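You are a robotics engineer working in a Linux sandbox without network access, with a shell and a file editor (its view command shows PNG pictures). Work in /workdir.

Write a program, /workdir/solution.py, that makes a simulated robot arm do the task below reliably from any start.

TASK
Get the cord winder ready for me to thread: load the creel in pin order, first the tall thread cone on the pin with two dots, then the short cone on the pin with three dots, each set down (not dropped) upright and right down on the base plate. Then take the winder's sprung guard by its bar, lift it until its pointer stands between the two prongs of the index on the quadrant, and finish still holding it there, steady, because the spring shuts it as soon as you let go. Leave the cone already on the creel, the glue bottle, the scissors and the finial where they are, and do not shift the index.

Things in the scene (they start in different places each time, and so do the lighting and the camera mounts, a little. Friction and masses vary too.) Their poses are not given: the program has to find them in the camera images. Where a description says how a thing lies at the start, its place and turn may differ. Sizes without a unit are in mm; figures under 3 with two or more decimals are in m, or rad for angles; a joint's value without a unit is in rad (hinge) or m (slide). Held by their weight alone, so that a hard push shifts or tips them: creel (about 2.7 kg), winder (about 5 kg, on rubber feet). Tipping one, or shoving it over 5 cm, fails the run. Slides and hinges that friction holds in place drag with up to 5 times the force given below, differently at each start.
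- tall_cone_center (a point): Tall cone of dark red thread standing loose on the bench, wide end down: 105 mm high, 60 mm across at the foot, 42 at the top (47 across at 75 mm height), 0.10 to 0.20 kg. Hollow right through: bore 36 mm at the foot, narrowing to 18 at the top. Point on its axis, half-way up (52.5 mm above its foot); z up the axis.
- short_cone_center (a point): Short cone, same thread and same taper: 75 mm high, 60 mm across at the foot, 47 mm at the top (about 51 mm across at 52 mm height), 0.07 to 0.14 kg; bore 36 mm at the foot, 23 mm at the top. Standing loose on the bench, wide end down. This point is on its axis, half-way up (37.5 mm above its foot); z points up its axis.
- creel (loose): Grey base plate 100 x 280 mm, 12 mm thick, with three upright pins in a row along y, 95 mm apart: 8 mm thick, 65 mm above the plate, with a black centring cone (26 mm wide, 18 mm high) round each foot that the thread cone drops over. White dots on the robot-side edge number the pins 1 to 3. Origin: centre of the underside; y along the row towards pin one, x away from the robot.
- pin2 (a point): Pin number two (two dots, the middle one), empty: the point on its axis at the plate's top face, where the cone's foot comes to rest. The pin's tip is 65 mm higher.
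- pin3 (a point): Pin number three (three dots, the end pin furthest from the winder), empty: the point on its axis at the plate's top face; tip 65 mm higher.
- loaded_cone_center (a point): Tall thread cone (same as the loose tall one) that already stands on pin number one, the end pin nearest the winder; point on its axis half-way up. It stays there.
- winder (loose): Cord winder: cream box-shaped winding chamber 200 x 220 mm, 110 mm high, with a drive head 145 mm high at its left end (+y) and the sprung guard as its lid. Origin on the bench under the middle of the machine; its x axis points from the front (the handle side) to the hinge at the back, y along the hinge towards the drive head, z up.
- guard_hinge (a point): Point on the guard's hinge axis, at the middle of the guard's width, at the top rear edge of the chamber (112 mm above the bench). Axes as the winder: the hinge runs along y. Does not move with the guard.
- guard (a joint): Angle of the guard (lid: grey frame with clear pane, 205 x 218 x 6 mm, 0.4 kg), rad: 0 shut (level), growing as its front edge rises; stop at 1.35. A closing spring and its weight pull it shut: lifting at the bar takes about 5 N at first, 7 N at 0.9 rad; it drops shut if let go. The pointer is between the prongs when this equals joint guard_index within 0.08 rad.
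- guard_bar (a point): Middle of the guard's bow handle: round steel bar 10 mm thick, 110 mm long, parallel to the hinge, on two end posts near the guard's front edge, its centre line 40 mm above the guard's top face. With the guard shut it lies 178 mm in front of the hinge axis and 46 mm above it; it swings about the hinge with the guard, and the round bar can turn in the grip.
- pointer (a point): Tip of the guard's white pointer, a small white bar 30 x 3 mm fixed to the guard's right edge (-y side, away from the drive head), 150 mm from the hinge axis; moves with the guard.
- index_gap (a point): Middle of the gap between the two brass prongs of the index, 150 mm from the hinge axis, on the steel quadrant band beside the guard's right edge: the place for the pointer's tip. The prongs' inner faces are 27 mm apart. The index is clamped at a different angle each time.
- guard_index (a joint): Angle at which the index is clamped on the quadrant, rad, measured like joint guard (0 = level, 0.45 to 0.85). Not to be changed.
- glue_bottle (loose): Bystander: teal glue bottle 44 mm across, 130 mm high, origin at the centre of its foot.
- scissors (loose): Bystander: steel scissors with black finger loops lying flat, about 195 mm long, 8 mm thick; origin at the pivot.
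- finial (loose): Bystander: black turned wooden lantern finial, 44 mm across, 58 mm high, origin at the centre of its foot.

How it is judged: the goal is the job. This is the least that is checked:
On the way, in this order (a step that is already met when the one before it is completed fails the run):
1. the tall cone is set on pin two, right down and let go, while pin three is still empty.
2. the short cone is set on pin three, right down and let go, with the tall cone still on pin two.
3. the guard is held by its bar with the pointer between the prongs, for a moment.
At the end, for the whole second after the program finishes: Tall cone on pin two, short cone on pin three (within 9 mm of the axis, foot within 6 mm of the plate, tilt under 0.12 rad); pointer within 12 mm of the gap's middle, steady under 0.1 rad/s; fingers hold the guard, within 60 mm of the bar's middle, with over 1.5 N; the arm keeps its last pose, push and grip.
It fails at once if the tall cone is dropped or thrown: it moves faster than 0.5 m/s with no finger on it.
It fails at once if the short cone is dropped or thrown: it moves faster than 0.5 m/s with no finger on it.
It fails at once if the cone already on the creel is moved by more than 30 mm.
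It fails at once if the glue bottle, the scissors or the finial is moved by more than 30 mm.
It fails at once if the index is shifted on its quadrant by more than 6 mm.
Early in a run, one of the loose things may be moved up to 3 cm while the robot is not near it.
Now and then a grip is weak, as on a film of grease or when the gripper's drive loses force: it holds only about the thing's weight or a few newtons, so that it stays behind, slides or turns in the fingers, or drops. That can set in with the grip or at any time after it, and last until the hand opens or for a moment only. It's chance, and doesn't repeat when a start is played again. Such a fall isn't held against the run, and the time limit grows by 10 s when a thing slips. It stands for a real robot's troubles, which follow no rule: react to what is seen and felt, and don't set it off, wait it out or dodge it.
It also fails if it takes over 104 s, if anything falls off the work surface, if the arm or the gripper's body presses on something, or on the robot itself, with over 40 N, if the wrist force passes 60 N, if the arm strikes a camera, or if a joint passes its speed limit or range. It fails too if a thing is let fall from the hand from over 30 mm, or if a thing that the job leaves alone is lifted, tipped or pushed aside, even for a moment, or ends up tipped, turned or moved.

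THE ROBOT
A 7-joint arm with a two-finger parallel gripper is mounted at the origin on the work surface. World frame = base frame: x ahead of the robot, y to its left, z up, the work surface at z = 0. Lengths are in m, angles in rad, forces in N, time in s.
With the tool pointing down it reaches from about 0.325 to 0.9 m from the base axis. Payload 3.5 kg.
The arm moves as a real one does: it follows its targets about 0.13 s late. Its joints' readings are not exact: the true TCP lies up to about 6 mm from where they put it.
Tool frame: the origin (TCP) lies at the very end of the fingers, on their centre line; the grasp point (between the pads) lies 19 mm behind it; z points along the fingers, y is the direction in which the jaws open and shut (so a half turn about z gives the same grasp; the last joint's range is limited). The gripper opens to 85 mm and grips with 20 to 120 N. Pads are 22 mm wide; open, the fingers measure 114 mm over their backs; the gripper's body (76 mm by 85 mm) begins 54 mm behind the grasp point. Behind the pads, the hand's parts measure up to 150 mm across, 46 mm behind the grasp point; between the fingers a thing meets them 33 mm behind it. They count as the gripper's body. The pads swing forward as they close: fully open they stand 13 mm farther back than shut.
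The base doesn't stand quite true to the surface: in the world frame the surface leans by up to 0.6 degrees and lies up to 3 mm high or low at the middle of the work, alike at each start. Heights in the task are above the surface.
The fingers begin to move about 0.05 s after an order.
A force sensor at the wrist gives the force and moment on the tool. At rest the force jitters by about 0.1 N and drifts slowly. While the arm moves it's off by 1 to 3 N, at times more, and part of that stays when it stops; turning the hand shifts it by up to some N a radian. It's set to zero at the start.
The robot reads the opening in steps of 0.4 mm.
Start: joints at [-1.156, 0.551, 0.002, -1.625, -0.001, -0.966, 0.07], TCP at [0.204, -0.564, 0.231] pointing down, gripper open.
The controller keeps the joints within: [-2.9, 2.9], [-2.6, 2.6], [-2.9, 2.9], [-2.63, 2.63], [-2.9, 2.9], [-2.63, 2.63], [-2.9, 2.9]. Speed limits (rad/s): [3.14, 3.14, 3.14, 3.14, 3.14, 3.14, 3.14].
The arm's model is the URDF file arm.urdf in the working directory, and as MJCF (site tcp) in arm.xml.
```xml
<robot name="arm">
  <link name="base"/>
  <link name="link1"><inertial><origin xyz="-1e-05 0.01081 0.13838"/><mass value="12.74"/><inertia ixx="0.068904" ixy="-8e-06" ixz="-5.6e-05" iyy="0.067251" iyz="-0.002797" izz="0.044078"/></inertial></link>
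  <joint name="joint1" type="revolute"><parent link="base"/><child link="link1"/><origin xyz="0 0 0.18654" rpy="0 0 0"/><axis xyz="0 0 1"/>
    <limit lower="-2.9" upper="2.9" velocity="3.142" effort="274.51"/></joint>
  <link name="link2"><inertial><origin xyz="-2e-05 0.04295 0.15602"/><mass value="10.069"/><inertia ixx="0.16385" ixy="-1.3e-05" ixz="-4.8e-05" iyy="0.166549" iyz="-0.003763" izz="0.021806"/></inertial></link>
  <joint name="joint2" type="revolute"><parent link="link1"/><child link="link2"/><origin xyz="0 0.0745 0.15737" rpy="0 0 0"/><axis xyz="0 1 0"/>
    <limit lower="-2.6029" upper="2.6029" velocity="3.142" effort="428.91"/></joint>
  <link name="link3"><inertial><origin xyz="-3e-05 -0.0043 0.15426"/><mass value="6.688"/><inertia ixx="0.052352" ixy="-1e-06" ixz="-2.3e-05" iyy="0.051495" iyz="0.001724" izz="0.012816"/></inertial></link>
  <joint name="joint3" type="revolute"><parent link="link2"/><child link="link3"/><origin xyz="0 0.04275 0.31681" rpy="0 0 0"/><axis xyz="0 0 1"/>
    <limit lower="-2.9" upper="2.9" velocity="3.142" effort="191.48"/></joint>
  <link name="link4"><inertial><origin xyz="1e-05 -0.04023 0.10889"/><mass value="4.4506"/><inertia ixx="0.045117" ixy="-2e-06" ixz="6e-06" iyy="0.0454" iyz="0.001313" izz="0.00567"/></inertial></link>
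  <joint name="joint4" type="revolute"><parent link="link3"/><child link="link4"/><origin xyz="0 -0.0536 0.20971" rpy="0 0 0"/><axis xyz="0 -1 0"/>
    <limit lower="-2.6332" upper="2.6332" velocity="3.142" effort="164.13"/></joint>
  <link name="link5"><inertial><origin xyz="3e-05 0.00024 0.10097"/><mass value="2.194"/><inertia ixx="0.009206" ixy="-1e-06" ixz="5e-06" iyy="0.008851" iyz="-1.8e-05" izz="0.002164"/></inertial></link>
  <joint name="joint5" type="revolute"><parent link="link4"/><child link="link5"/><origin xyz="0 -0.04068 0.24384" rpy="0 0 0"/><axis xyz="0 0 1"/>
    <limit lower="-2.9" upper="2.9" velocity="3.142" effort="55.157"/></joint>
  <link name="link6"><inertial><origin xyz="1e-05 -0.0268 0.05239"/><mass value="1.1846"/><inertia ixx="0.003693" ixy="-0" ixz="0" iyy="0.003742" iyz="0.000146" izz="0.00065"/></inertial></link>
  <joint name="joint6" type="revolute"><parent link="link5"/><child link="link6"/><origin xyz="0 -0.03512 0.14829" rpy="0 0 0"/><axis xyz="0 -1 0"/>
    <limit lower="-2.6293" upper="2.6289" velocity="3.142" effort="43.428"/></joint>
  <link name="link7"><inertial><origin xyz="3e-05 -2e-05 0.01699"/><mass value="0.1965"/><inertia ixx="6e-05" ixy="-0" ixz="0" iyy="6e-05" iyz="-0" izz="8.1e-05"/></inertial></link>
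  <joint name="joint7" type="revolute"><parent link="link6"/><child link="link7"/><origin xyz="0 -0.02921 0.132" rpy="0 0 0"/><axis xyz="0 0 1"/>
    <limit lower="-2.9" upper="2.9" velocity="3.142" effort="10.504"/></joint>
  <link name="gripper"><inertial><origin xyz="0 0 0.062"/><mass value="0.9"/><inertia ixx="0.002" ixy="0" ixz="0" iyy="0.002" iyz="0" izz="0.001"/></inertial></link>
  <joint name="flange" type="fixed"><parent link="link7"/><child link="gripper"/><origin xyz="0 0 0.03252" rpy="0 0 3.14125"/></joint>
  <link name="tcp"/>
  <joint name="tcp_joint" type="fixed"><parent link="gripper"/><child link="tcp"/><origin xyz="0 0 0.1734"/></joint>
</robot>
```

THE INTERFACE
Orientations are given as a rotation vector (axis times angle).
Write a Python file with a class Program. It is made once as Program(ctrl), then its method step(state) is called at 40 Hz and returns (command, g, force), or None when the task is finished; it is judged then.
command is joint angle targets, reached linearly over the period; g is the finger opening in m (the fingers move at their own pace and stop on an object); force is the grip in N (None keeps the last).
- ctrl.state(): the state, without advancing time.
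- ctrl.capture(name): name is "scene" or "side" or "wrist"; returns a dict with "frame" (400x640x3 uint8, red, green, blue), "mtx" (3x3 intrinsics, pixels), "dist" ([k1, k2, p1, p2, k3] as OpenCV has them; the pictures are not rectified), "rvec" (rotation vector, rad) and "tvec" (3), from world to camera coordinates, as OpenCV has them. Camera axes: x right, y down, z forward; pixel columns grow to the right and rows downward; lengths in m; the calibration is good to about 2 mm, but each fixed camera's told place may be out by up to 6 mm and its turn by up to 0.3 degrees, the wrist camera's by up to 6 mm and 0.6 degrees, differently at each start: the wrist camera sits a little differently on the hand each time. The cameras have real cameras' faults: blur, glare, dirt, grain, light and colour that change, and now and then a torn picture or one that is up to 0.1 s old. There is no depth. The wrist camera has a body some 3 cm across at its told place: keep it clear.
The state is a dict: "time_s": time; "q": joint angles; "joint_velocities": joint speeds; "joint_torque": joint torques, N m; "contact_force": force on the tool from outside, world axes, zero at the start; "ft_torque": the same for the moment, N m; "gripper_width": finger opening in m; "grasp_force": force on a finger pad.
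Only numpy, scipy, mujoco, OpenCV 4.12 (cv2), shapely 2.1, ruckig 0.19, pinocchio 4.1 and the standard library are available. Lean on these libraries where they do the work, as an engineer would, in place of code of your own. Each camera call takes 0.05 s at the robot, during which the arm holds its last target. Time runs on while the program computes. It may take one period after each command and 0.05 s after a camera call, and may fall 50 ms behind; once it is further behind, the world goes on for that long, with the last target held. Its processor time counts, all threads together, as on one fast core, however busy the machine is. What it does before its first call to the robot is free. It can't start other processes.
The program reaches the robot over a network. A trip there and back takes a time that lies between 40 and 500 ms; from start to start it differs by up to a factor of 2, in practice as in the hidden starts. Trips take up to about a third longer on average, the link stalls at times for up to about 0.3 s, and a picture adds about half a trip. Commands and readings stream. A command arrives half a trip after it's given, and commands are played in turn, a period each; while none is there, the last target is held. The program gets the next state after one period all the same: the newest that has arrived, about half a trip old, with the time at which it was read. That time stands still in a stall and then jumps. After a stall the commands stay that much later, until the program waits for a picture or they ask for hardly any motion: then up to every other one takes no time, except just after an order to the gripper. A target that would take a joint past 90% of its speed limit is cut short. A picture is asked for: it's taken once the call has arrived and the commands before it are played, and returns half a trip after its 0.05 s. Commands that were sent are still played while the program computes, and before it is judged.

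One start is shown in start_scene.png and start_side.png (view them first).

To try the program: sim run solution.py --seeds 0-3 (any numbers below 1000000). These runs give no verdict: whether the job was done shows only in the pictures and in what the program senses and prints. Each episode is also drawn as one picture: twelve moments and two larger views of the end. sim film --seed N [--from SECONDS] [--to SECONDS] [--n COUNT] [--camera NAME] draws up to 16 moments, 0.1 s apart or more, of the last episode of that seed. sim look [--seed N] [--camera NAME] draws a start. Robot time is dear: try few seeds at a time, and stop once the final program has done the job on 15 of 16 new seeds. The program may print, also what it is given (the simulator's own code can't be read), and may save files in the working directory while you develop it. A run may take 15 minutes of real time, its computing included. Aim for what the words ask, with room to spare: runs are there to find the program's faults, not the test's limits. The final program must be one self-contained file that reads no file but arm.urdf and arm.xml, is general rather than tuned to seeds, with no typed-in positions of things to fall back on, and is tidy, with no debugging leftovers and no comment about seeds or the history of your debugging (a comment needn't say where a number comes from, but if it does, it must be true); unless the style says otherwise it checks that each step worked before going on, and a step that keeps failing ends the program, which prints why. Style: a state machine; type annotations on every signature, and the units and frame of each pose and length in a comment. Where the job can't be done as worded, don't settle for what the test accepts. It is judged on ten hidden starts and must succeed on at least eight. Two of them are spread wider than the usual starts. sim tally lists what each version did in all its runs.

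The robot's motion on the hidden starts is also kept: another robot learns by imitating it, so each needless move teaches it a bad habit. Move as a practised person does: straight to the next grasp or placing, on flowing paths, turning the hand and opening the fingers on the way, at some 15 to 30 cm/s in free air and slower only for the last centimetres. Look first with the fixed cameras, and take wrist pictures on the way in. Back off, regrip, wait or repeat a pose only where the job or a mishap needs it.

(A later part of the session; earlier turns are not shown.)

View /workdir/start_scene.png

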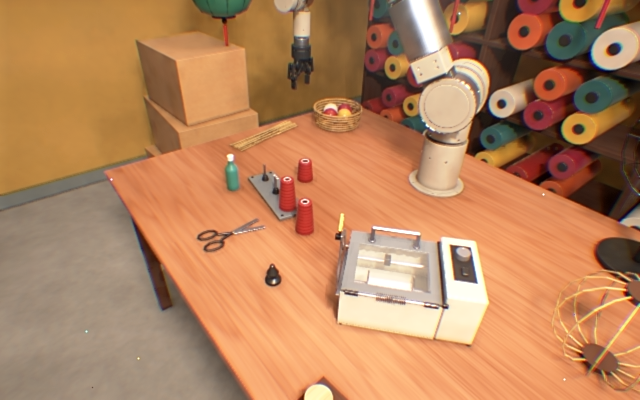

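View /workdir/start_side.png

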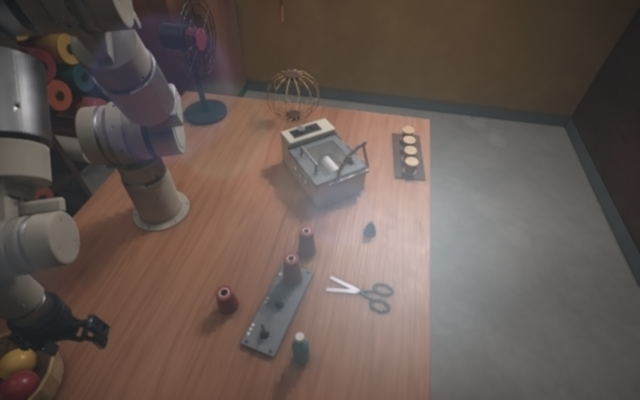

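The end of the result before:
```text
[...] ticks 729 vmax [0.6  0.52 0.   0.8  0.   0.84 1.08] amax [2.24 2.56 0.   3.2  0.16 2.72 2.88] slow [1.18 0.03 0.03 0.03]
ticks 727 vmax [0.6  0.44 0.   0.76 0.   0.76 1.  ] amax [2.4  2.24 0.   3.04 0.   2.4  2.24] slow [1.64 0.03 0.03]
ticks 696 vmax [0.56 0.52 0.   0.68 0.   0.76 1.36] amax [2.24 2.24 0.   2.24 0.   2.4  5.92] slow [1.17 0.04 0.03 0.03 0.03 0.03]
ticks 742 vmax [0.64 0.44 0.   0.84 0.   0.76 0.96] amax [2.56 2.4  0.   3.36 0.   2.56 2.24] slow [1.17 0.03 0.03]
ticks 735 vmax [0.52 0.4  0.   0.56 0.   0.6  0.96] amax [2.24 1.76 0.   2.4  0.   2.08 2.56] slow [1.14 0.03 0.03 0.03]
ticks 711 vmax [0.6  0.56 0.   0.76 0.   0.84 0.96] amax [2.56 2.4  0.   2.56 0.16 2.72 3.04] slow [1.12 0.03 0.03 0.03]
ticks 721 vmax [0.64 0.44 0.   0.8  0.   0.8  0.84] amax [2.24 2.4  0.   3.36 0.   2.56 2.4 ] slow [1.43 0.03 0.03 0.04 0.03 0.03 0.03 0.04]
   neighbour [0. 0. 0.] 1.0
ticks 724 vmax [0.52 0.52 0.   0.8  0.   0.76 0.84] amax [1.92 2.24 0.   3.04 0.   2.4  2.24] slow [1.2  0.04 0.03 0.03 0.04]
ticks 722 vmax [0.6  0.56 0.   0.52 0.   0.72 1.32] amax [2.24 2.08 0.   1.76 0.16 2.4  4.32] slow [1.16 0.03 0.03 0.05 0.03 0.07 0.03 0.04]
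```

```bash
cd /workdir; python - <<'E'
s=open('dev/logtail.py').read()
s=s.replace("            _pk.dump((s._log, s._c.shots), open('/workdir/data/tmp_%d.pkl' % (_t.time() * 1000), 'wb'))","            f = '/workdir/data/tmp_%d.pkl' % (_t.time() * 1e6); print('LOG', f); _pk.dump((s._log, s._c.shots), open(f, 'wb'))")
open('dev/logtail.py','w').write(s)
E
cat > dev/go.sh <<'E'
#!/bin/bash
cd /workdir
cat solution.py $EXTRA dev/logtail.py > dev/logged.py
for r in "$@"; do
sim run dev/logged.py --seeds $r | tee data/last.txt | grep -v LOG
awk -v t="$TAG" '/^seed [0-9]+:/{s=$2+0} /LOG/{system("mv " $2 " data/r" s t ".pkl")}' data/last.txt; cat data/last.txt >> data/all.txt
done
E
time dev/go.sh 2-5 7-7
```

```text
seed 2: ran (30.63 s, 1.5 s of it while the program computed)
  peaks (forces smoothed over 0.04 s; joint_speed as a share of its limit): {'wrist_N': 16.32, 'joint_speed': 0.33}
  printed:
      0.0 s  SURVEY
       mount [ 0.0034 -0.0006  0.0021] 0.72
       survey 0.72 0.72 [[1.02, 1.29], [0.54, 0.65]] [ 0.473 -0.144  0.   ] [ 0.527 -0.066  0.   ] [ 0.616 -0.207  0.   ] [0.548 0.293 0.   ] 0.77
      0.0 s  REACH_CONE
       refit edges [ 0.4655 -0.1504 -0.003 ] [-7.5 -6.4 -3. ] 0.0 [0. 0. 1.] 0.68
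      4.8 s  GRASP_CONE
       grip 0.046569 42.0 [-0.3  0.2 11.9]
      6.5 s  CARRY
             the tall cone met something on its way
       held [0.7 1.3 5.1] [-0.001  0.018  1.   ] 0.89 0.016
       refit creel_edges [ 0.6052 -0.2152 -0.0029] [-10.8  -8.5  -2.9] -0.231 [ 0.006 -0.006  1.   ] 0.86
      9.1 s  SET_DOWN
       touch -0.0049 [-0.5  0.2  7. ] 0.04332
     13.0 s  REACH_CONE
       refit edges [ 0.5286 -0.0467 -0.0036] [ 1.6 19.3 -3.6] 0.0 [0. 0. 1.] 0.83
       refit creel [ 0.6057 -0.2161 -0.0044] [ 0.5 -0.9 -1.5] -0.236 [0.019 0.003 1.   ] 0.61
     14.6 s  GRASP_CONE
       grip 0.050901 43.8 [ 1.2  1.  14.6]
     16.4 s  CARRY
             the short cone met something on its way
       held [-1.3 -0.7  1.4] [ 0.018 -0.005  1.   ] 0.92 0.0
       refit creel [ 0.6058 -0.2142 -0.0049] [ 0.1  2.  -0.5] -0.242 [0.019 0.003 1.   ] 0.97
       refit bottle_edges [ 0.6683 -0.398  -0.0044] [-11.7 -14.   -4.4] 0.0 [0. 0. 1.] 0.79
     19.4 s  SET_DOWN
       touch 0.0011 [-2.6  2.  11.5] 0.050901
     21.4 s  REACH_BAR
       refit winder_edges [ 0.5425  0.2828 -0.0013] [ -5.2 -10.   -1.3] 0.772 [0.003 0.001 1.   ] 0.89
       index 0.594 0.35 0.18
     24.6 s  GRASP_BAR
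       grip 0.008664 39.1 [ 2.7  3.5 -1.9]
     26.5 s  LIFT_GUARD
     28.1 s  CHECK_POINTER
       check 0.619 index 0.594 0.64 0.36 guard 0.607 0.31 0.25 [  2.7  -2.6 -11.4] 0.008303
    Done: the creel is loaded and the guard is held at the index.
seed 3: stopped at 6.37 s: the force at the wrist passed 60 N (6.37 s, 0.92 s of it while the program computed)
  peaks (forces smoothed over 0.04 s; joint_speed as a share of its limit): {'wrist_N': 65.42, 'joint_speed': 0.31}
  printed:
      0.0 s  SURVEY
       mount [0.0009 0.0001 0.0051] 0.89
       survey 0.78 0.71 [[1.14, 1.15], [0.71, 0.59]] [ 0.503 -0.048  0.   ] [ 0.539 -0.267  0.   ] [ 0.657 -0.128  0.   ] [0.513 0.225 0.   ] 0.73
      0.0 s  REACH_CONE
       refit edges [ 0.4978 -0.0499 -0.0043] [-5.2 -1.9 -4.3] 0.0 [0. 0. 1.] 0.92
      5.0 s  GRASP_CONE
seed 4: ran (29.85 s, 1.25 s of it while the program computed)
  peaks (forces smoothed over 0.04 s; joint_speed as a share of its limit): {'wrist_N': 12.96, 'joint_speed': 0.34}
  printed:
      0.0 s  SURVEY
       mount [-0.0003  0.0001 -0.0014] 0.66
       survey 0.76 0.61 [[0.88, 0.7], [0.46, 0.47]] [ 0.428 -0.174  0.   ] [ 0.365 -0.243  0.   ] [ 0.566 -0.254  0.   ] [0.551 0.233 0.   ] 1.16
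      0.0 s  REACH_CONE
       refit edges [ 0.4318 -0.169  -0.0037] [ 3.8  5.  -3.7] 0.0 [0. 0. 1.] 0.73
      4.7 s  GRASP_CONE
       grip 0.04693 41.7 [0.1 1.  9.1]
      6.8 s  CARRY
       held [-1.3  0.4  0.5] [ 0.015 -0.001  1.   ] 0.9 0.0
       refit creel_edges [ 0.5673 -0.2476 -0.0048] [ 1.   6.2 -4.8] -0.182 [ 0.006 -0.002  1.   ] 0.96
      8.6 s  SET_DOWN
       touch 0.0002 [-0.5  2.2 13.3] 0.04693
     11.0 s  REACH_CONE
       refit edges [ 0.3703 -0.2352 -0.0035] [ 5.3  7.8 -3.5] 0.0 [0. 0. 1.] 0.76
     12.7 s  GRASP_CONE
       grip 0.051623 42.7 [-0.6  1.  14.6]
     14.7 s  CARRY
             the short cone met something on its way
       held [-0.8 -0.2  1. ] [ 0.005 -0.004  1.   ] 0.88 0.0021
       refit creel [ 0.5671 -0.247  -0.005 ] [-0.2  0.6 -0.2] -0.192 [ 0.006 -0.003  1.   ] 0.93
     17.6 s  SET_DOWN
       touch 0.0007 [-1.1  2.5  8.4] 0.051262
     20.0 s  REACH_BAR
       refit winder_edges [ 0.556   0.2321 -0.0012] [ 4.5 -1.2 -1.2] 1.185 [0.005 0.    1.   ] 0.83
       index 0.726 0.27 0.09
     23.0 s  GRASP_BAR
       grip 0.008664 39.0 [ 0.6  1.2 -0.2]
     25.0 s  LIFT_GUARD
     26.7 s  CHECK_POINTER
       check 0.751 index 0.726 0.5 0.2 guard 0.715 0.31 0.24 [ 4.8 -6.4 -7.1] 0.008303
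    Done: the creel is loaded and the guard is held at the index.
seed 5: ran (14.25 s, 1.75 s of it while the program computed)
  peaks (forces smoothed over 0.04 s; joint_speed as a share of its limit): {'wrist_N': 41.79, 'joint_speed': 0.41}
  printed:
      0.0 s  SURVEY
       mount [-0.0045 -0.0014  0.0004] 0.71
       survey 0.71 0.56 [[0.82, 0.86], [0.71, 0.41]] [ 0.41  -0.378  0.   ] [ 0.434 -0.168  0.   ] [ 0.527 -0.257  0.   ] [0.564 0.225 0.   ] 0.91
      0.0 s  REACH_CONE
       refit edges [ 0.4066 -0.3755 -0.0026] [-3.4  2.5 -2.6] 0.0 [0. 0. 1.] 0.71
      4.5 s  GRASP_CONE
       grip 0.039349 38.3 [1.2 0.7 5.4]
      6.4 s  CARRY
       held [-2.  -9.8  0.3] [-0.022  0.021  1.   ] 0.45 0.0
       refit creel_edges [ 0.5235 -0.2516 -0.0038] [-3.5  5.5 -3.8] -0.236 [-0.004 -0.001  1.   ] 0.84
      8.2 s  SET_DOWN
             the tall cone slipped from the fingers
      9.5 s  FIND_CONE
       fallen [ 0.464 -0.281  0.026] [-0.96  0.26 -0.09] 0.61
     10.6 s  REACH_CONE
    Stopped in REACH_CONE: the arm cannot reach [ 0.342 -0.248  0.069].
seed 2 drawn, picture: /workdir/pics/film_19_2.png
seed 3 drawn, picture: /workdir/pics/film_19_3.png
seed 4 drawn, picture: /workdir/pics/film_19_4.png
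seed 5 drawn, picture: /workdir/pics/film_19_5.png
4 run
seed 7: ran (29.39 s, 0.92 s of it while the program computed)
  peaks (forces smoothed over 0.04 s; joint_speed as a share of its limit): {'wrist_N': 27.99, 'joint_speed': 0.3}
  printed:
      0.0 s  SURVEY
       mount [-0.0008  0.0016  0.0037] 0.72
       survey 0.79 0.61 [[0.97, 1.15], [0.55, 0.64]] [ 0.353 -0.291  0.   ] [ 0.428 -0.033  0.   ] [ 0.584 -0.046  0.   ] [0.473 0.283 0.   ] 0.72
      0.0 s  REACH_CONE
       refit edges [ 0.3568 -0.288  -0.0025] [ 3.8  3.  -2.5] 0.0 [0. 0. 1.] 0.82
      3.9 s  GRASP_CONE
       grip 0.04693 41.3 [0.3 0.4 7.7]
      5.9 s  CARRY
       held [-1.   0.1  1. ] [ 0.013 -0.005  1.   ] 0.88 0.0
       refit creel_edges [ 0.5848 -0.0494 -0.0037] [ 0.7 -3.1 -3.7] 0.008 [ 0.007 -0.     1.   ] 0.95
      8.1 s  SET_DOWN
       touch 0.0011 [-1.3  2.6 14. ] 0.04693
     10.4 s  REACH_CONE
       refit edges [ 0.4565 -0.0251 -0.0024] [28.5  7.9 -2.4] 0.0 [0. 0. 1.] 0.92
     12.0 s  GRASP_CONE
       grip 0.050901 43.0 [-0.1  0.3 13.8]
     14.2 s  CARRY
             the short cone met something on its way
       held [-0.6 -0.7 -0.4] [0.018 0.003 1.   ] 0.92 0.0
       refit creel [ 0.5841 -0.049  -0.0031] [-0.6  0.4  0.7] -0.001 [ 0.007 -0.001  1.   ] 0.97
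     17.1 s  SET_DOWN
       touch -0.001 [-0.2  0.6  7.5] 0.050901
     20.2 s  REACH_BAR
       refit winder_edges [ 0.4749  0.2767 -0.    ] [ 1.7 -5.9 -0. ] 0.739 [ 0.004 -0.004  1.   ] 0.83
       index 0.54 0.31 0.08
     22.8 s  GRASP_BAR
       grip 0.008664 39.1 [ 1.6  2.3 -0.1]
     24.9 s  LIFT_GUARD
     26.3 s  CHECK_POINTER
       check 0.565 index 0.54 0.58 0.21 guard 0.535 0.29 0.21 [  4.6   3.1 -15.3] 0.008303
    Done: the creel is loaded and the guard is held at the index.
seed 7 drawn, picture: /workdir/pics/film_20_7.png
1 run

real	4m29.769s
user	0m0.127s
sys	0m0.041s
```

```bash
cd /workdir; sim film --seed 3 --from 4.8 --to 6.4 --n 8 --camera wrist; sim film --seed 5 --from 4.2 --to 10.2 --n 16 --camera wrist;  python -c "
import sys;sys.path.insert(0,'dev')
from show import *
wrist([5]);trace(5,5.5,7.5);print();trace(2,5.9,8.0)"
```

```text
picture: /workdir/pics/part_0_3.png
picture: /workdir/pics/part_1_5.png
5.51 [ 406.6 -375.5   73.6] [ 409.3 -377.4  133.7] [ 0.4 -0.2  0.9] 76.0 76.2 0.0
5.56 [ 406.6 -375.5   68.9] [ 408.2 -376.5  126.7] [ 1.6 -0.3 -0.1] 76.0 76.2 0.0
5.61 [ 406.6 -375.5   65.5] [ 407.2 -375.7  118.8] [ 1.2  0.2 -0.7] 76.0 76.2 0.0
5.66 [ 406.6 -375.5   63.5] [ 406.7 -375.2  110.7] [-0.2 -0.3 -0.6] 76.0 76.2 0.0
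5.70 [ 406.6 -375.5   62.6] [ 406.6 -375.1  104. ] [ 1.2 -0.6  0.1] 76.0 76.2 0.0
5.73 [ 406.6 -375.5   62.4] [ 406.5 -375.1   98.6] [1.2 0.7 0.5] 76.0 76.2 0.0
5.81 [ 406.6 -375.5   62.4] [ 406.3 -374.9   86.6] [ 0.9 -0.8  1. ] 0.0 76.2 0.0
5.84 [ 406.6 -375.5   62.4] [ 406.  -374.6   81.7] [ 0.6 -0.1  0.8] 0.0 76.2 0.0
5.88 [ 406.6 -375.5   62.4] [ 405.8 -374.4   77.5] [ 0.  -0.5  0.1] 0.0 76.2 0.0
5.96 [ 406.6 -375.5   62.4] [ 406.2 -374.7   69.6] [ 0.7 -0.2  0.5] 0.0 76.2 0.0
6.00 [ 406.6 -375.5   62.4] [ 406.3 -374.8   66.7] [ 1.1 -0.3 -0.5] 0.0 76.2 0.0
6.06 [ 406.6 -375.5   62.4] [ 406.3 -374.9   64.1] [ 1.2 -0.4 -0.5] 0.0 76.2 0.0
6.10 [ 406.6 -375.5   62.4] [ 406.5 -375.    63.2] [ 0.6 -0.1 -0.5] 0.0 76.2 0.0
6.15 [ 406.6 -375.5   62.4] [ 406.7 -375.2   62.9] [ 0.8 -0.1 -0.5] 0.0 73.6 0.0
6.20 [ 406.6 -375.5   62.4] [ 406.9 -375.5   63. ] [ 0.5 -0.4 -0. ] 0.0 66.8 0.0
6.25 [ 406.6 -375.5   62.4] [ 406.8 -375.7   63.1] [ 0.6 -0.3 -0. ] 0.0 59.6 0.1
6.30 [ 406.6 -375.5   62.4] [ 406.7 -375.7   63. ] [ 0.4 -0.5  0. ] 0.0 52.0 0.2
6.36 [ 406.6 -375.5   62.4] [ 406.8 -375.7   63. ] [ 0.4 -0.1  0.3] 0.0 43.3 0.2
6.41 [ 406.6 -375.5   62.4] [ 407.2 -376.3   63.5] [ 1.8 -1.5  1.2] 0.0 39.3 38.0
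6.46 [ 406.6 -375.5   62.5] [ 407.3 -376.2   63.3] [0.9 0.5 8.5] 0.0 39.3 38.6
6.51 [ 406.6 -375.5   63.4] [ 407.3 -376.2   63.4] [1.5 0.2 5.7] 0.0 39.3 38.3
6.56 [ 406.6 -375.4   65.8] [ 407.3 -376.2   63.4] [1.1 0.2 7.7] 0.0 39.3 38.5
6.61 [ 406.7 -375.4   70.3] [ 407.3 -376.2   63.4] [1.2 0.3 6.3] 0.0 39.3 38.4
6.64 [ 406.8 -375.3   77. ] [ 407.3 -376.2   63.4] [1.1 0.3 6.6] 0.0 39.3 38.4
6.70 [ 407.2 -374.9   86. ] [ 407.3 -376.2   63.4] [1.2 0.3 6.9] 0.0 39.3 38.4
6.75 [ 407.8 -374.3   97.2] [ 407.3 -376.2   63.4] [1.2 0.1 6.9] 0.0 39.3 38.4
6.79 [ 409.  -373.2  109.9] [ 407.3 -376.2   63.4] [1.2 0.2 6.8] 0.0 39.3 38.4
6.85 [ 410.8 -371.4  123.4] [ 407.3 -376.2   63.4] [ 1.6 -0.   3.8] 0.0 39.3 38.1
6.90 [ 413.4 -368.8  137. ] [ 406.6 -375.4   63.8] [ 1.2 -0.2 -2.5] 0.0 39.3 38.1
6.95 [ 416.9 -365.3  150. ] [ 405.1 -374.2   65.6] [ 0.8  0.9 -3.4] 0.0 39.3 38.1
7.01 [ 421.5 -360.8  162.2] [ 404.7 -374.1   71.1] [ 0.7  0.  -2.5] 0.0 39.3 38.1
7.05 [ 427.2 -355.2  173. ] [ 405.  -374.2   77.1] [ 0.8  0.1 -2.1] 0.0 39.3 38.1
7.08 [ 434.  -348.5  181.8] [ 405.5 -374.2   83.2] [-0.4 -0.8 -2.6] 0.0 39.3 38.1
7.13 [ 441.8 -340.9  188.6] [ 406.5 -374.    94. ] [-0.4 -1.  -1.6] 0.0 39.3 38.1
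7.21 [ 450.5 -332.3  193.1] [ 408.6 -372.6  112.7] [-0.6  0.4 -0.9] 0.0 39.3 38.1
7.26 [ 460.  -323.   195.5] [ 410.8 -371.   126.2] [ 0.6 -1.9 -0.4] 0.0 39.3 38.1
7.30 [ 469.8 -313.3  196. ] [ 413.3 -369.   137.5] [-0.1 -0.8 -0.3] 0.0 39.3 38.1
7.35 [ 479.8 -303.5  195.7] [ 417.1 -365.7  150.7] [ 0.2 -0.5 -0.3] 0.0 39.3 38.1
7.41 [ 489.7 -293.8  195.1] [ 422.8 -360.7  164.8] [ 0.1 -2.1  0.6] 0.0 39.3 38.1
7.46 [ 499.4 -284.3  193.9] [ 428.7 -355.1  175.4] [ 1.1 -2.   0.1] 0.0 39.3 38.1
7.49 [ 507.8 -276.   192.2] [ 433.3 -350.8  181.3] [ 1.8 -0.5  0.1] 0.0 39.3 38.1

5.91 [ 465.5 -150.4   62. ] [ 465.2 -150.    79.8] [ 0.1 -1.5 -0.1] 76.0 76.2 0.0
5.95 [ 465.5 -150.4   62. ] [ 465.1 -150.    74.7] [-0.2 -0.4 -1.1] 0.0 76.2 0.0
6.01 [ 465.5 -150.4   62. ] [ 464.9 -150.    68.9] [-0.2 -0.3 -0.9] 0.0 76.2 0.0
6.06 [ 465.5 -150.4   62. ] [ 464.9 -150.    65.5] [-0.4 -0.4  0. ] 0.0 76.2 0.0
6.12 [ 465.5 -150.4   62. ] [ 465.  -150.    63.2] [-0.1 -0.2 -0.5] 0.0 76.2 0.0
6.17 [ 465.5 -150.4   62. ] [ 465.4 -150.1   62.5] [ 0.1 -0.3 -0.1] 0.0 76.2 0.0
6.18 [ 465.5 -150.4   62. ] [ 465.5 -150.1   62.4] [ 0.  -0.  -0.2] 0.0 76.2 0.0
6.27 [ 465.5 -150.4   62. ] [ 466.1 -150.3   62.6] [ 0.4 -0.8  0. ] 0.0 65.7 0.0
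6.31 [ 465.5 -150.4   62. ] [ 466.1 -150.3   62.5] [ 0.4 -0.5 -0.2] 0.0 59.6 0.0
6.35 [ 465.5 -150.4   62. ] [ 466.  -150.3   62.4] [ 0.3 -0.4 -0.2] 0.0 53.4 0.0
6.41 [ 465.5 -150.4   62. ] [ 466.6 -150.6   63. ] [-1.9 -0.1  2.9] 0.0 46.6 40.8
6.47 [ 465.5 -150.4   62.1] [ 466.8 -150.6   62.9] [-0.3  0.2 11.9] 0.0 46.6 42.0
6.50 [ 465.5 -150.4   62.5] [ 466.8 -150.7   63. ] [0.2 0.2 9.4] 0.0 46.6 41.7
6.53 [ 465.5 -150.4   64. ] [ 466.8 -150.7   63. ] [ 0.6 -0.1  7.4] 0.0 46.6 41.4
6.60 [ 465.6 -150.4   67.4] [ 466.8 -150.7   63. ] [-0.  -0.1  8.5] 0.0 46.6 41.6
6.64 [ 465.7 -150.5   73. ] [ 466.8 -150.7   63. ] [-0.1  0.3  9.3] 0.0 46.6 41.7
6.72 [ 465.9 -150.6   80.9] [ 466.8 -150.7   63. ] [0.2 0.1 8.6] 0.0 46.6 41.6
6.76 [ 466.5 -150.8   91. ] [ 466.8 -150.7   63. ] [0.2 0.1 8.5] 0.0 46.6 41.6
6.78 [ 467.6 -151.2  103. ] [ 466.8 -150.7   63. ] [ 0.4 -0.2  6.1] 0.0 46.6 41.3
6.86 [ 469.5 -151.9  116.3] [ 465.4 -150.2   63.5] [ 0.7 -0.  -2.6] 0.0 46.6 41.0
6.89 [ 472.2 -152.9  129.9] [ 464.1 -149.9   64.7] [-0.3 -0.1 -2.5] 0.0 46.6 41.0
6.96 [ 476.  -154.3  143.3] [ 463.3 -150.    70.2] [-0.2 -0.2 -3. ] 0.0 46.6 41.0
7.00 [ 480.2 -155.9  155.1] [ 463.8 -150.1   75.8] [ 0.7 -0.6 -3.2] 0.0 46.6 41.0
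7.05 [ 482.4 -156.8  161.7] [ 464.6 -150.4   84.7] [-0.   0.6 -3.1] 0.0 46.6 41.0
7.11 [ 482.8 -156.9  163.1] [ 465.9 -150.9   97.5] [ 0.6  0.2 -1.7] 0.0 46.6 41.0
7.15 [ 482.8 -156.9  163.1] [ 467.3 -151.5  108. ] [ 1.2 -0.5 -1.7] 0.0 46.6 41.0
7.21 [ 482.8 -156.9  163.1] [ 470.4 -152.6  123.6] [ 0.2  0.2 -1.6] 0.0 46.6 41.0
7.27 [ 482.8 -156.9  163.1] [ 475.  -154.2  139.3] [-0.3 -1.5  0.6] 0.0 46.6 41.1
7.30 [ 482.7 -156.9  163.2] [ 478.2 -155.4  147.5] [ 0.9 -0.6  0.6] 0.0 46.6 41.1
7.36 [ 482.4 -156.8  164. ] [ 482.9 -157.   158.3] [ 0.9 -0.1  0.9] 0.0 46.6 41.1
7.41 [ 481.6 -156.5  166.1] [ 484.3 -157.5  162.9] [ 0.9 -1.2 -0.1] 0.0 46.6 41.1
7.45 [ 480.3 -156.1  169.5] [ 483.7 -157.4  163.9] [ 0.4 -0.7 -0.9] 0.0 46.6 41.1
7.52 [ 478.9 -155.6  173.3] [ 481.8 -156.9  163.1] [ 0.1 -0.1 -2.4] 0.0 46.6 41.0
7.57 [ 477.5 -155.1  177. ] [ 481.2 -156.8  162.7] [-0.4 -0.4 -1.8] 0.0 46.6 41.0
7.60 [ 476.4 -154.7  179.7] [ 481.2 -156.8  162.6] [-0.  -0.5 -1.9] 0.0 46.6 41.0
7.66 [ 475.9 -154.5  181.1] [ 481.  -156.7  163. ] [ 2.7 -1.  -3.8] 0.0 44.8 46.5
7.72 [ 475.8 -154.5  181.4] [ 479.7 -156.4  164.6] [-0.1 -0.3 -3.5] 0.0 44.8 45.7
7.76 [ 475.8 -154.5  181.4] [ 478.9 -156.3  167.2] [-1.2 -0.2 -3. ] 0.0 44.8 45.7
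7.82 [ 475.8 -154.5  181.6] [ 478.4 -156.1  172. ] [-0.6 -0.5 -1.5] 0.0 44.8 45.7
7.85 [ 475.8 -154.5  182.2] [ 478.  -156.   174.8] [-0.9 -1.1 -2. ] 0.0 44.8 45.7
7.89 [ 475.9 -154.5  183.4] [ 477.5 -155.9  178. ] [-0.6 -1.1 -1.1] 0.0 44.8 45.7
7.95 [ 476.5 -154.7  185.4] [ 477.2 -155.7  180.9] [-0.4 -0.7 -1.1] 0.0 43.3 85.4
```

View /workdir/pics/part_0_3.png

View /workdir/pics/part_1_5.png

View /workdir/pics/z1.png

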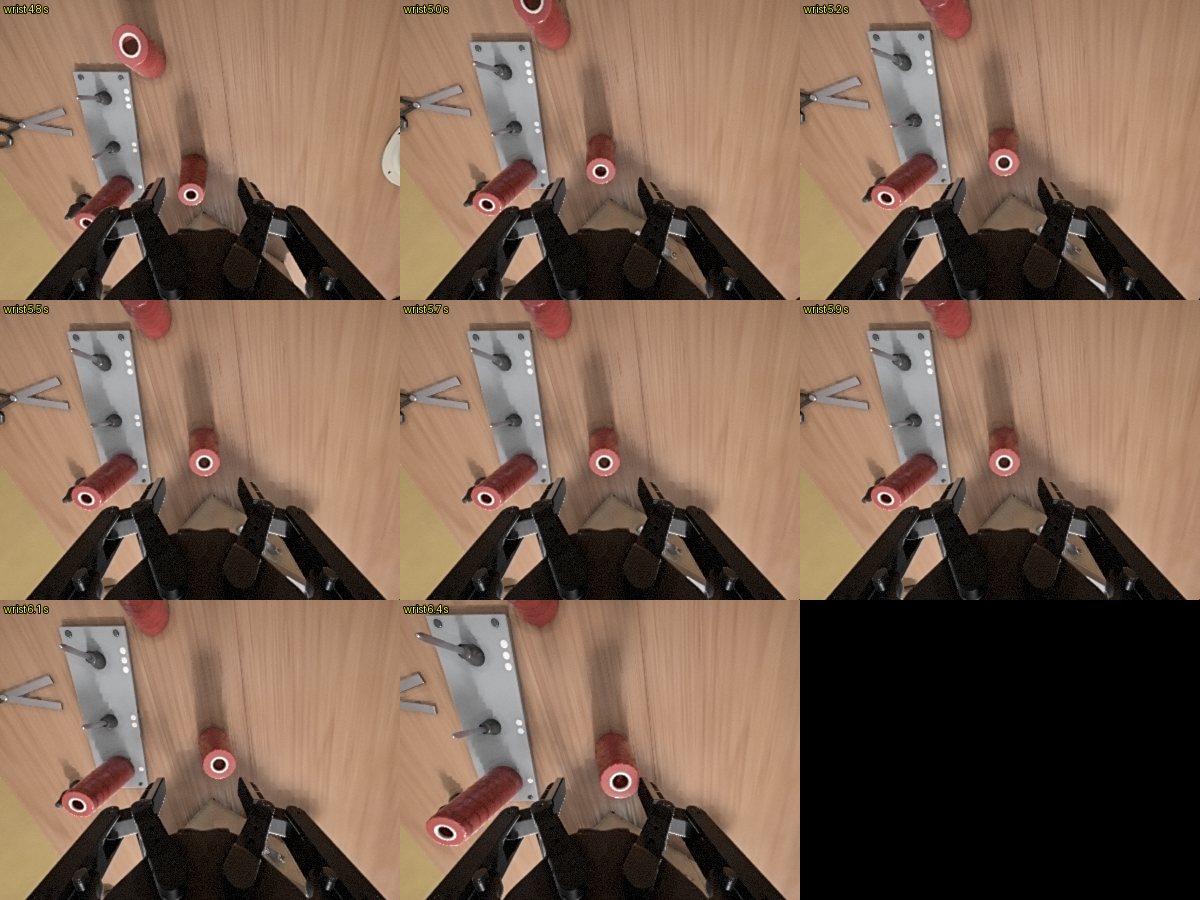

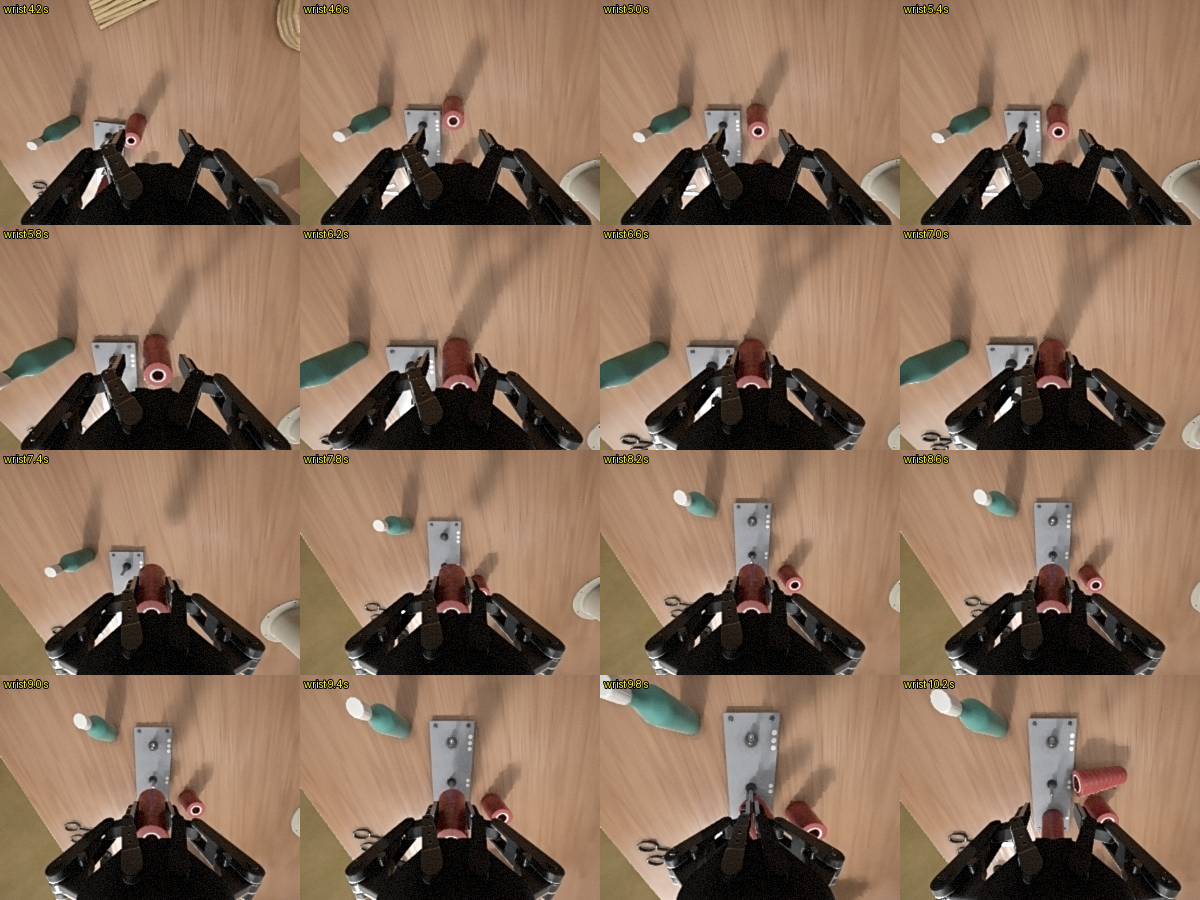

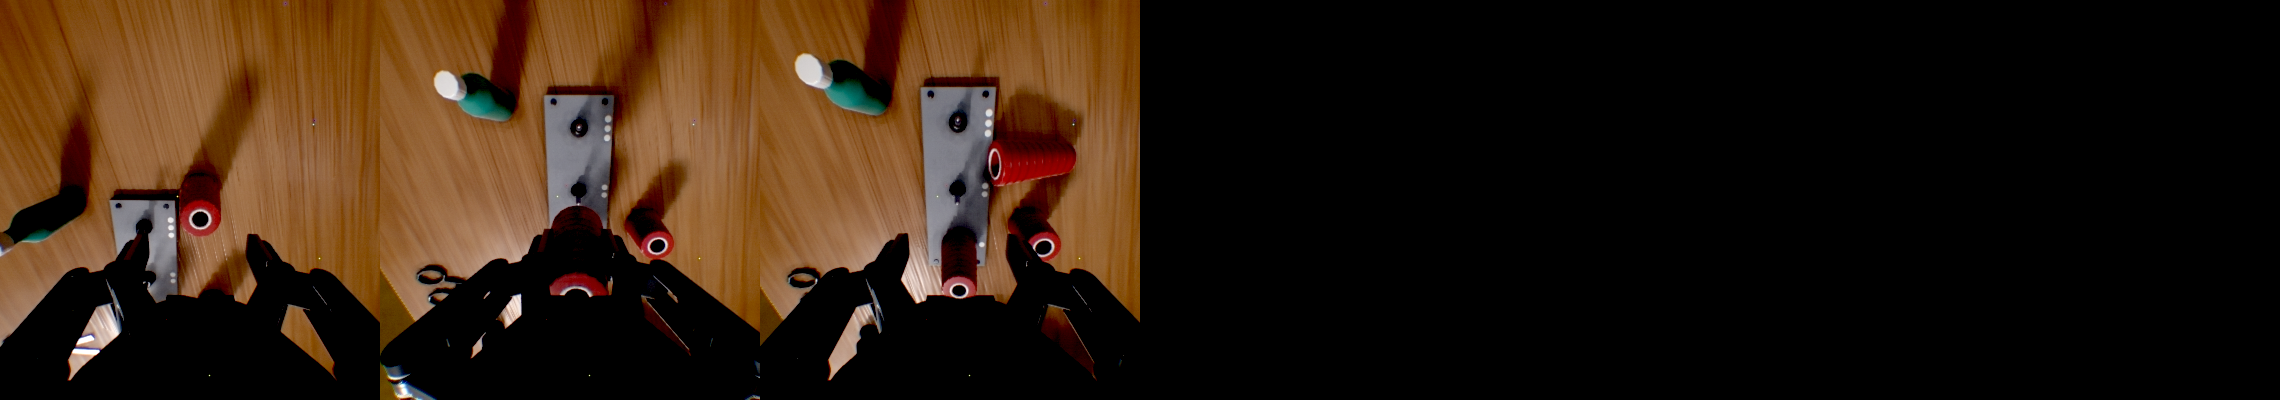

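```bash
cd /workdir; sim film --seed 3 --from 5.6 --to 6.35 --n 8 --camera wrist; sim film --seed 5 --from 4.7 --to 5.8 --n 12 --camera wrist;  python -c "
import sys;sys.path.insert(0,'dev')
from show import *
trace(5,4.3,5.6,3)
for s in load(5)[1]: print(s[0],s[2]['time_s'],told_camera(s[1]).p)"
```

View /workdir/pics/part_2_3.png

View /workdir/pics/part_3_5.png

```text
picture: /workdir/pics/part_2_3.png
picture: /workdir/pics/part_3_5.png
4.36 [ 410. -378.  145.] [ 382.9 -402.8  157.2] [2.5 0.6 0.6] 76.0 76.2 0.0
4.43 [ 410. -378.  145.] [ 394.6 -392.   152.4] [2.4 1.2 0.4] 76.0 76.2 0.0
4.93 [ 410.  -378.   144.9] [ 409.9 -378.4  145.4] [ 0.7 -0.1 -0.1] 76.0 76.2 0.0
5.01 [ 409.7 -377.8  143.1] [ 409.9 -378.4  145.3] [ 0.7 -0.1  0.1] 76.0 76.2 0.0
5.08 [ 408.9 -377.2  137.3] [ 409.9 -378.3  145.2] [0.9 0.2 0. ] 76.0 76.2 0.0
5.16 [ 407.7 -376.2  127.3] [ 409.8 -378.3  145.1] [ 1.  -0.1  0.2] 76.0 76.2 0.0
5.23 [ 406.7 -375.5  115.5] [ 409.9 -378.2  145. ] [ 0.9 -0.   0.2] 76.0 76.2 0.0
5.31 [ 406.6 -375.5  103.5] [ 410.  -378.2  144.9] [ 1.1 -0.2  0.2] 76.0 76.2 0.0
5.38 [ 406.6 -375.5   91.5] [ 410.2 -378.2  143.8] [0.8 0.1 0.4] 76.0 76.2 0.0
5.46 [ 406.6 -375.5   80. ] [ 410.  -378.   139.1] [ 1.2  0.2 -0.3] 76.0 76.2 0.0
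5.53 [ 406.6 -375.5   71.1] [ 408.8 -377.   130.3] [ 1.3 -0.  -0.4] 76.0 76.2 0.0
wrist 0.0 [ 0.2347 -0.642   0.3678]
scene 0.0 [1.102  0.6528 0.7551]
side 0.0 [ 0.7314 -0.7554  0.9955]
wrist 4.4917 [ 0.3921 -0.4596  0.2883]
wrist 8.175 [ 0.5088 -0.3395  0.3194]
scene 10.6333 [1.102  0.6528 0.7551]
side 10.6333 [ 0.7314 -0.7554  0.9955]
wrist 10.6333 [ 0.5088 -0.3331  0.3026]
scene 10.6333 [1.102  0.6528 0.7551]
side 10.6333 [ 0.7314 -0.7554  0.9955]
```

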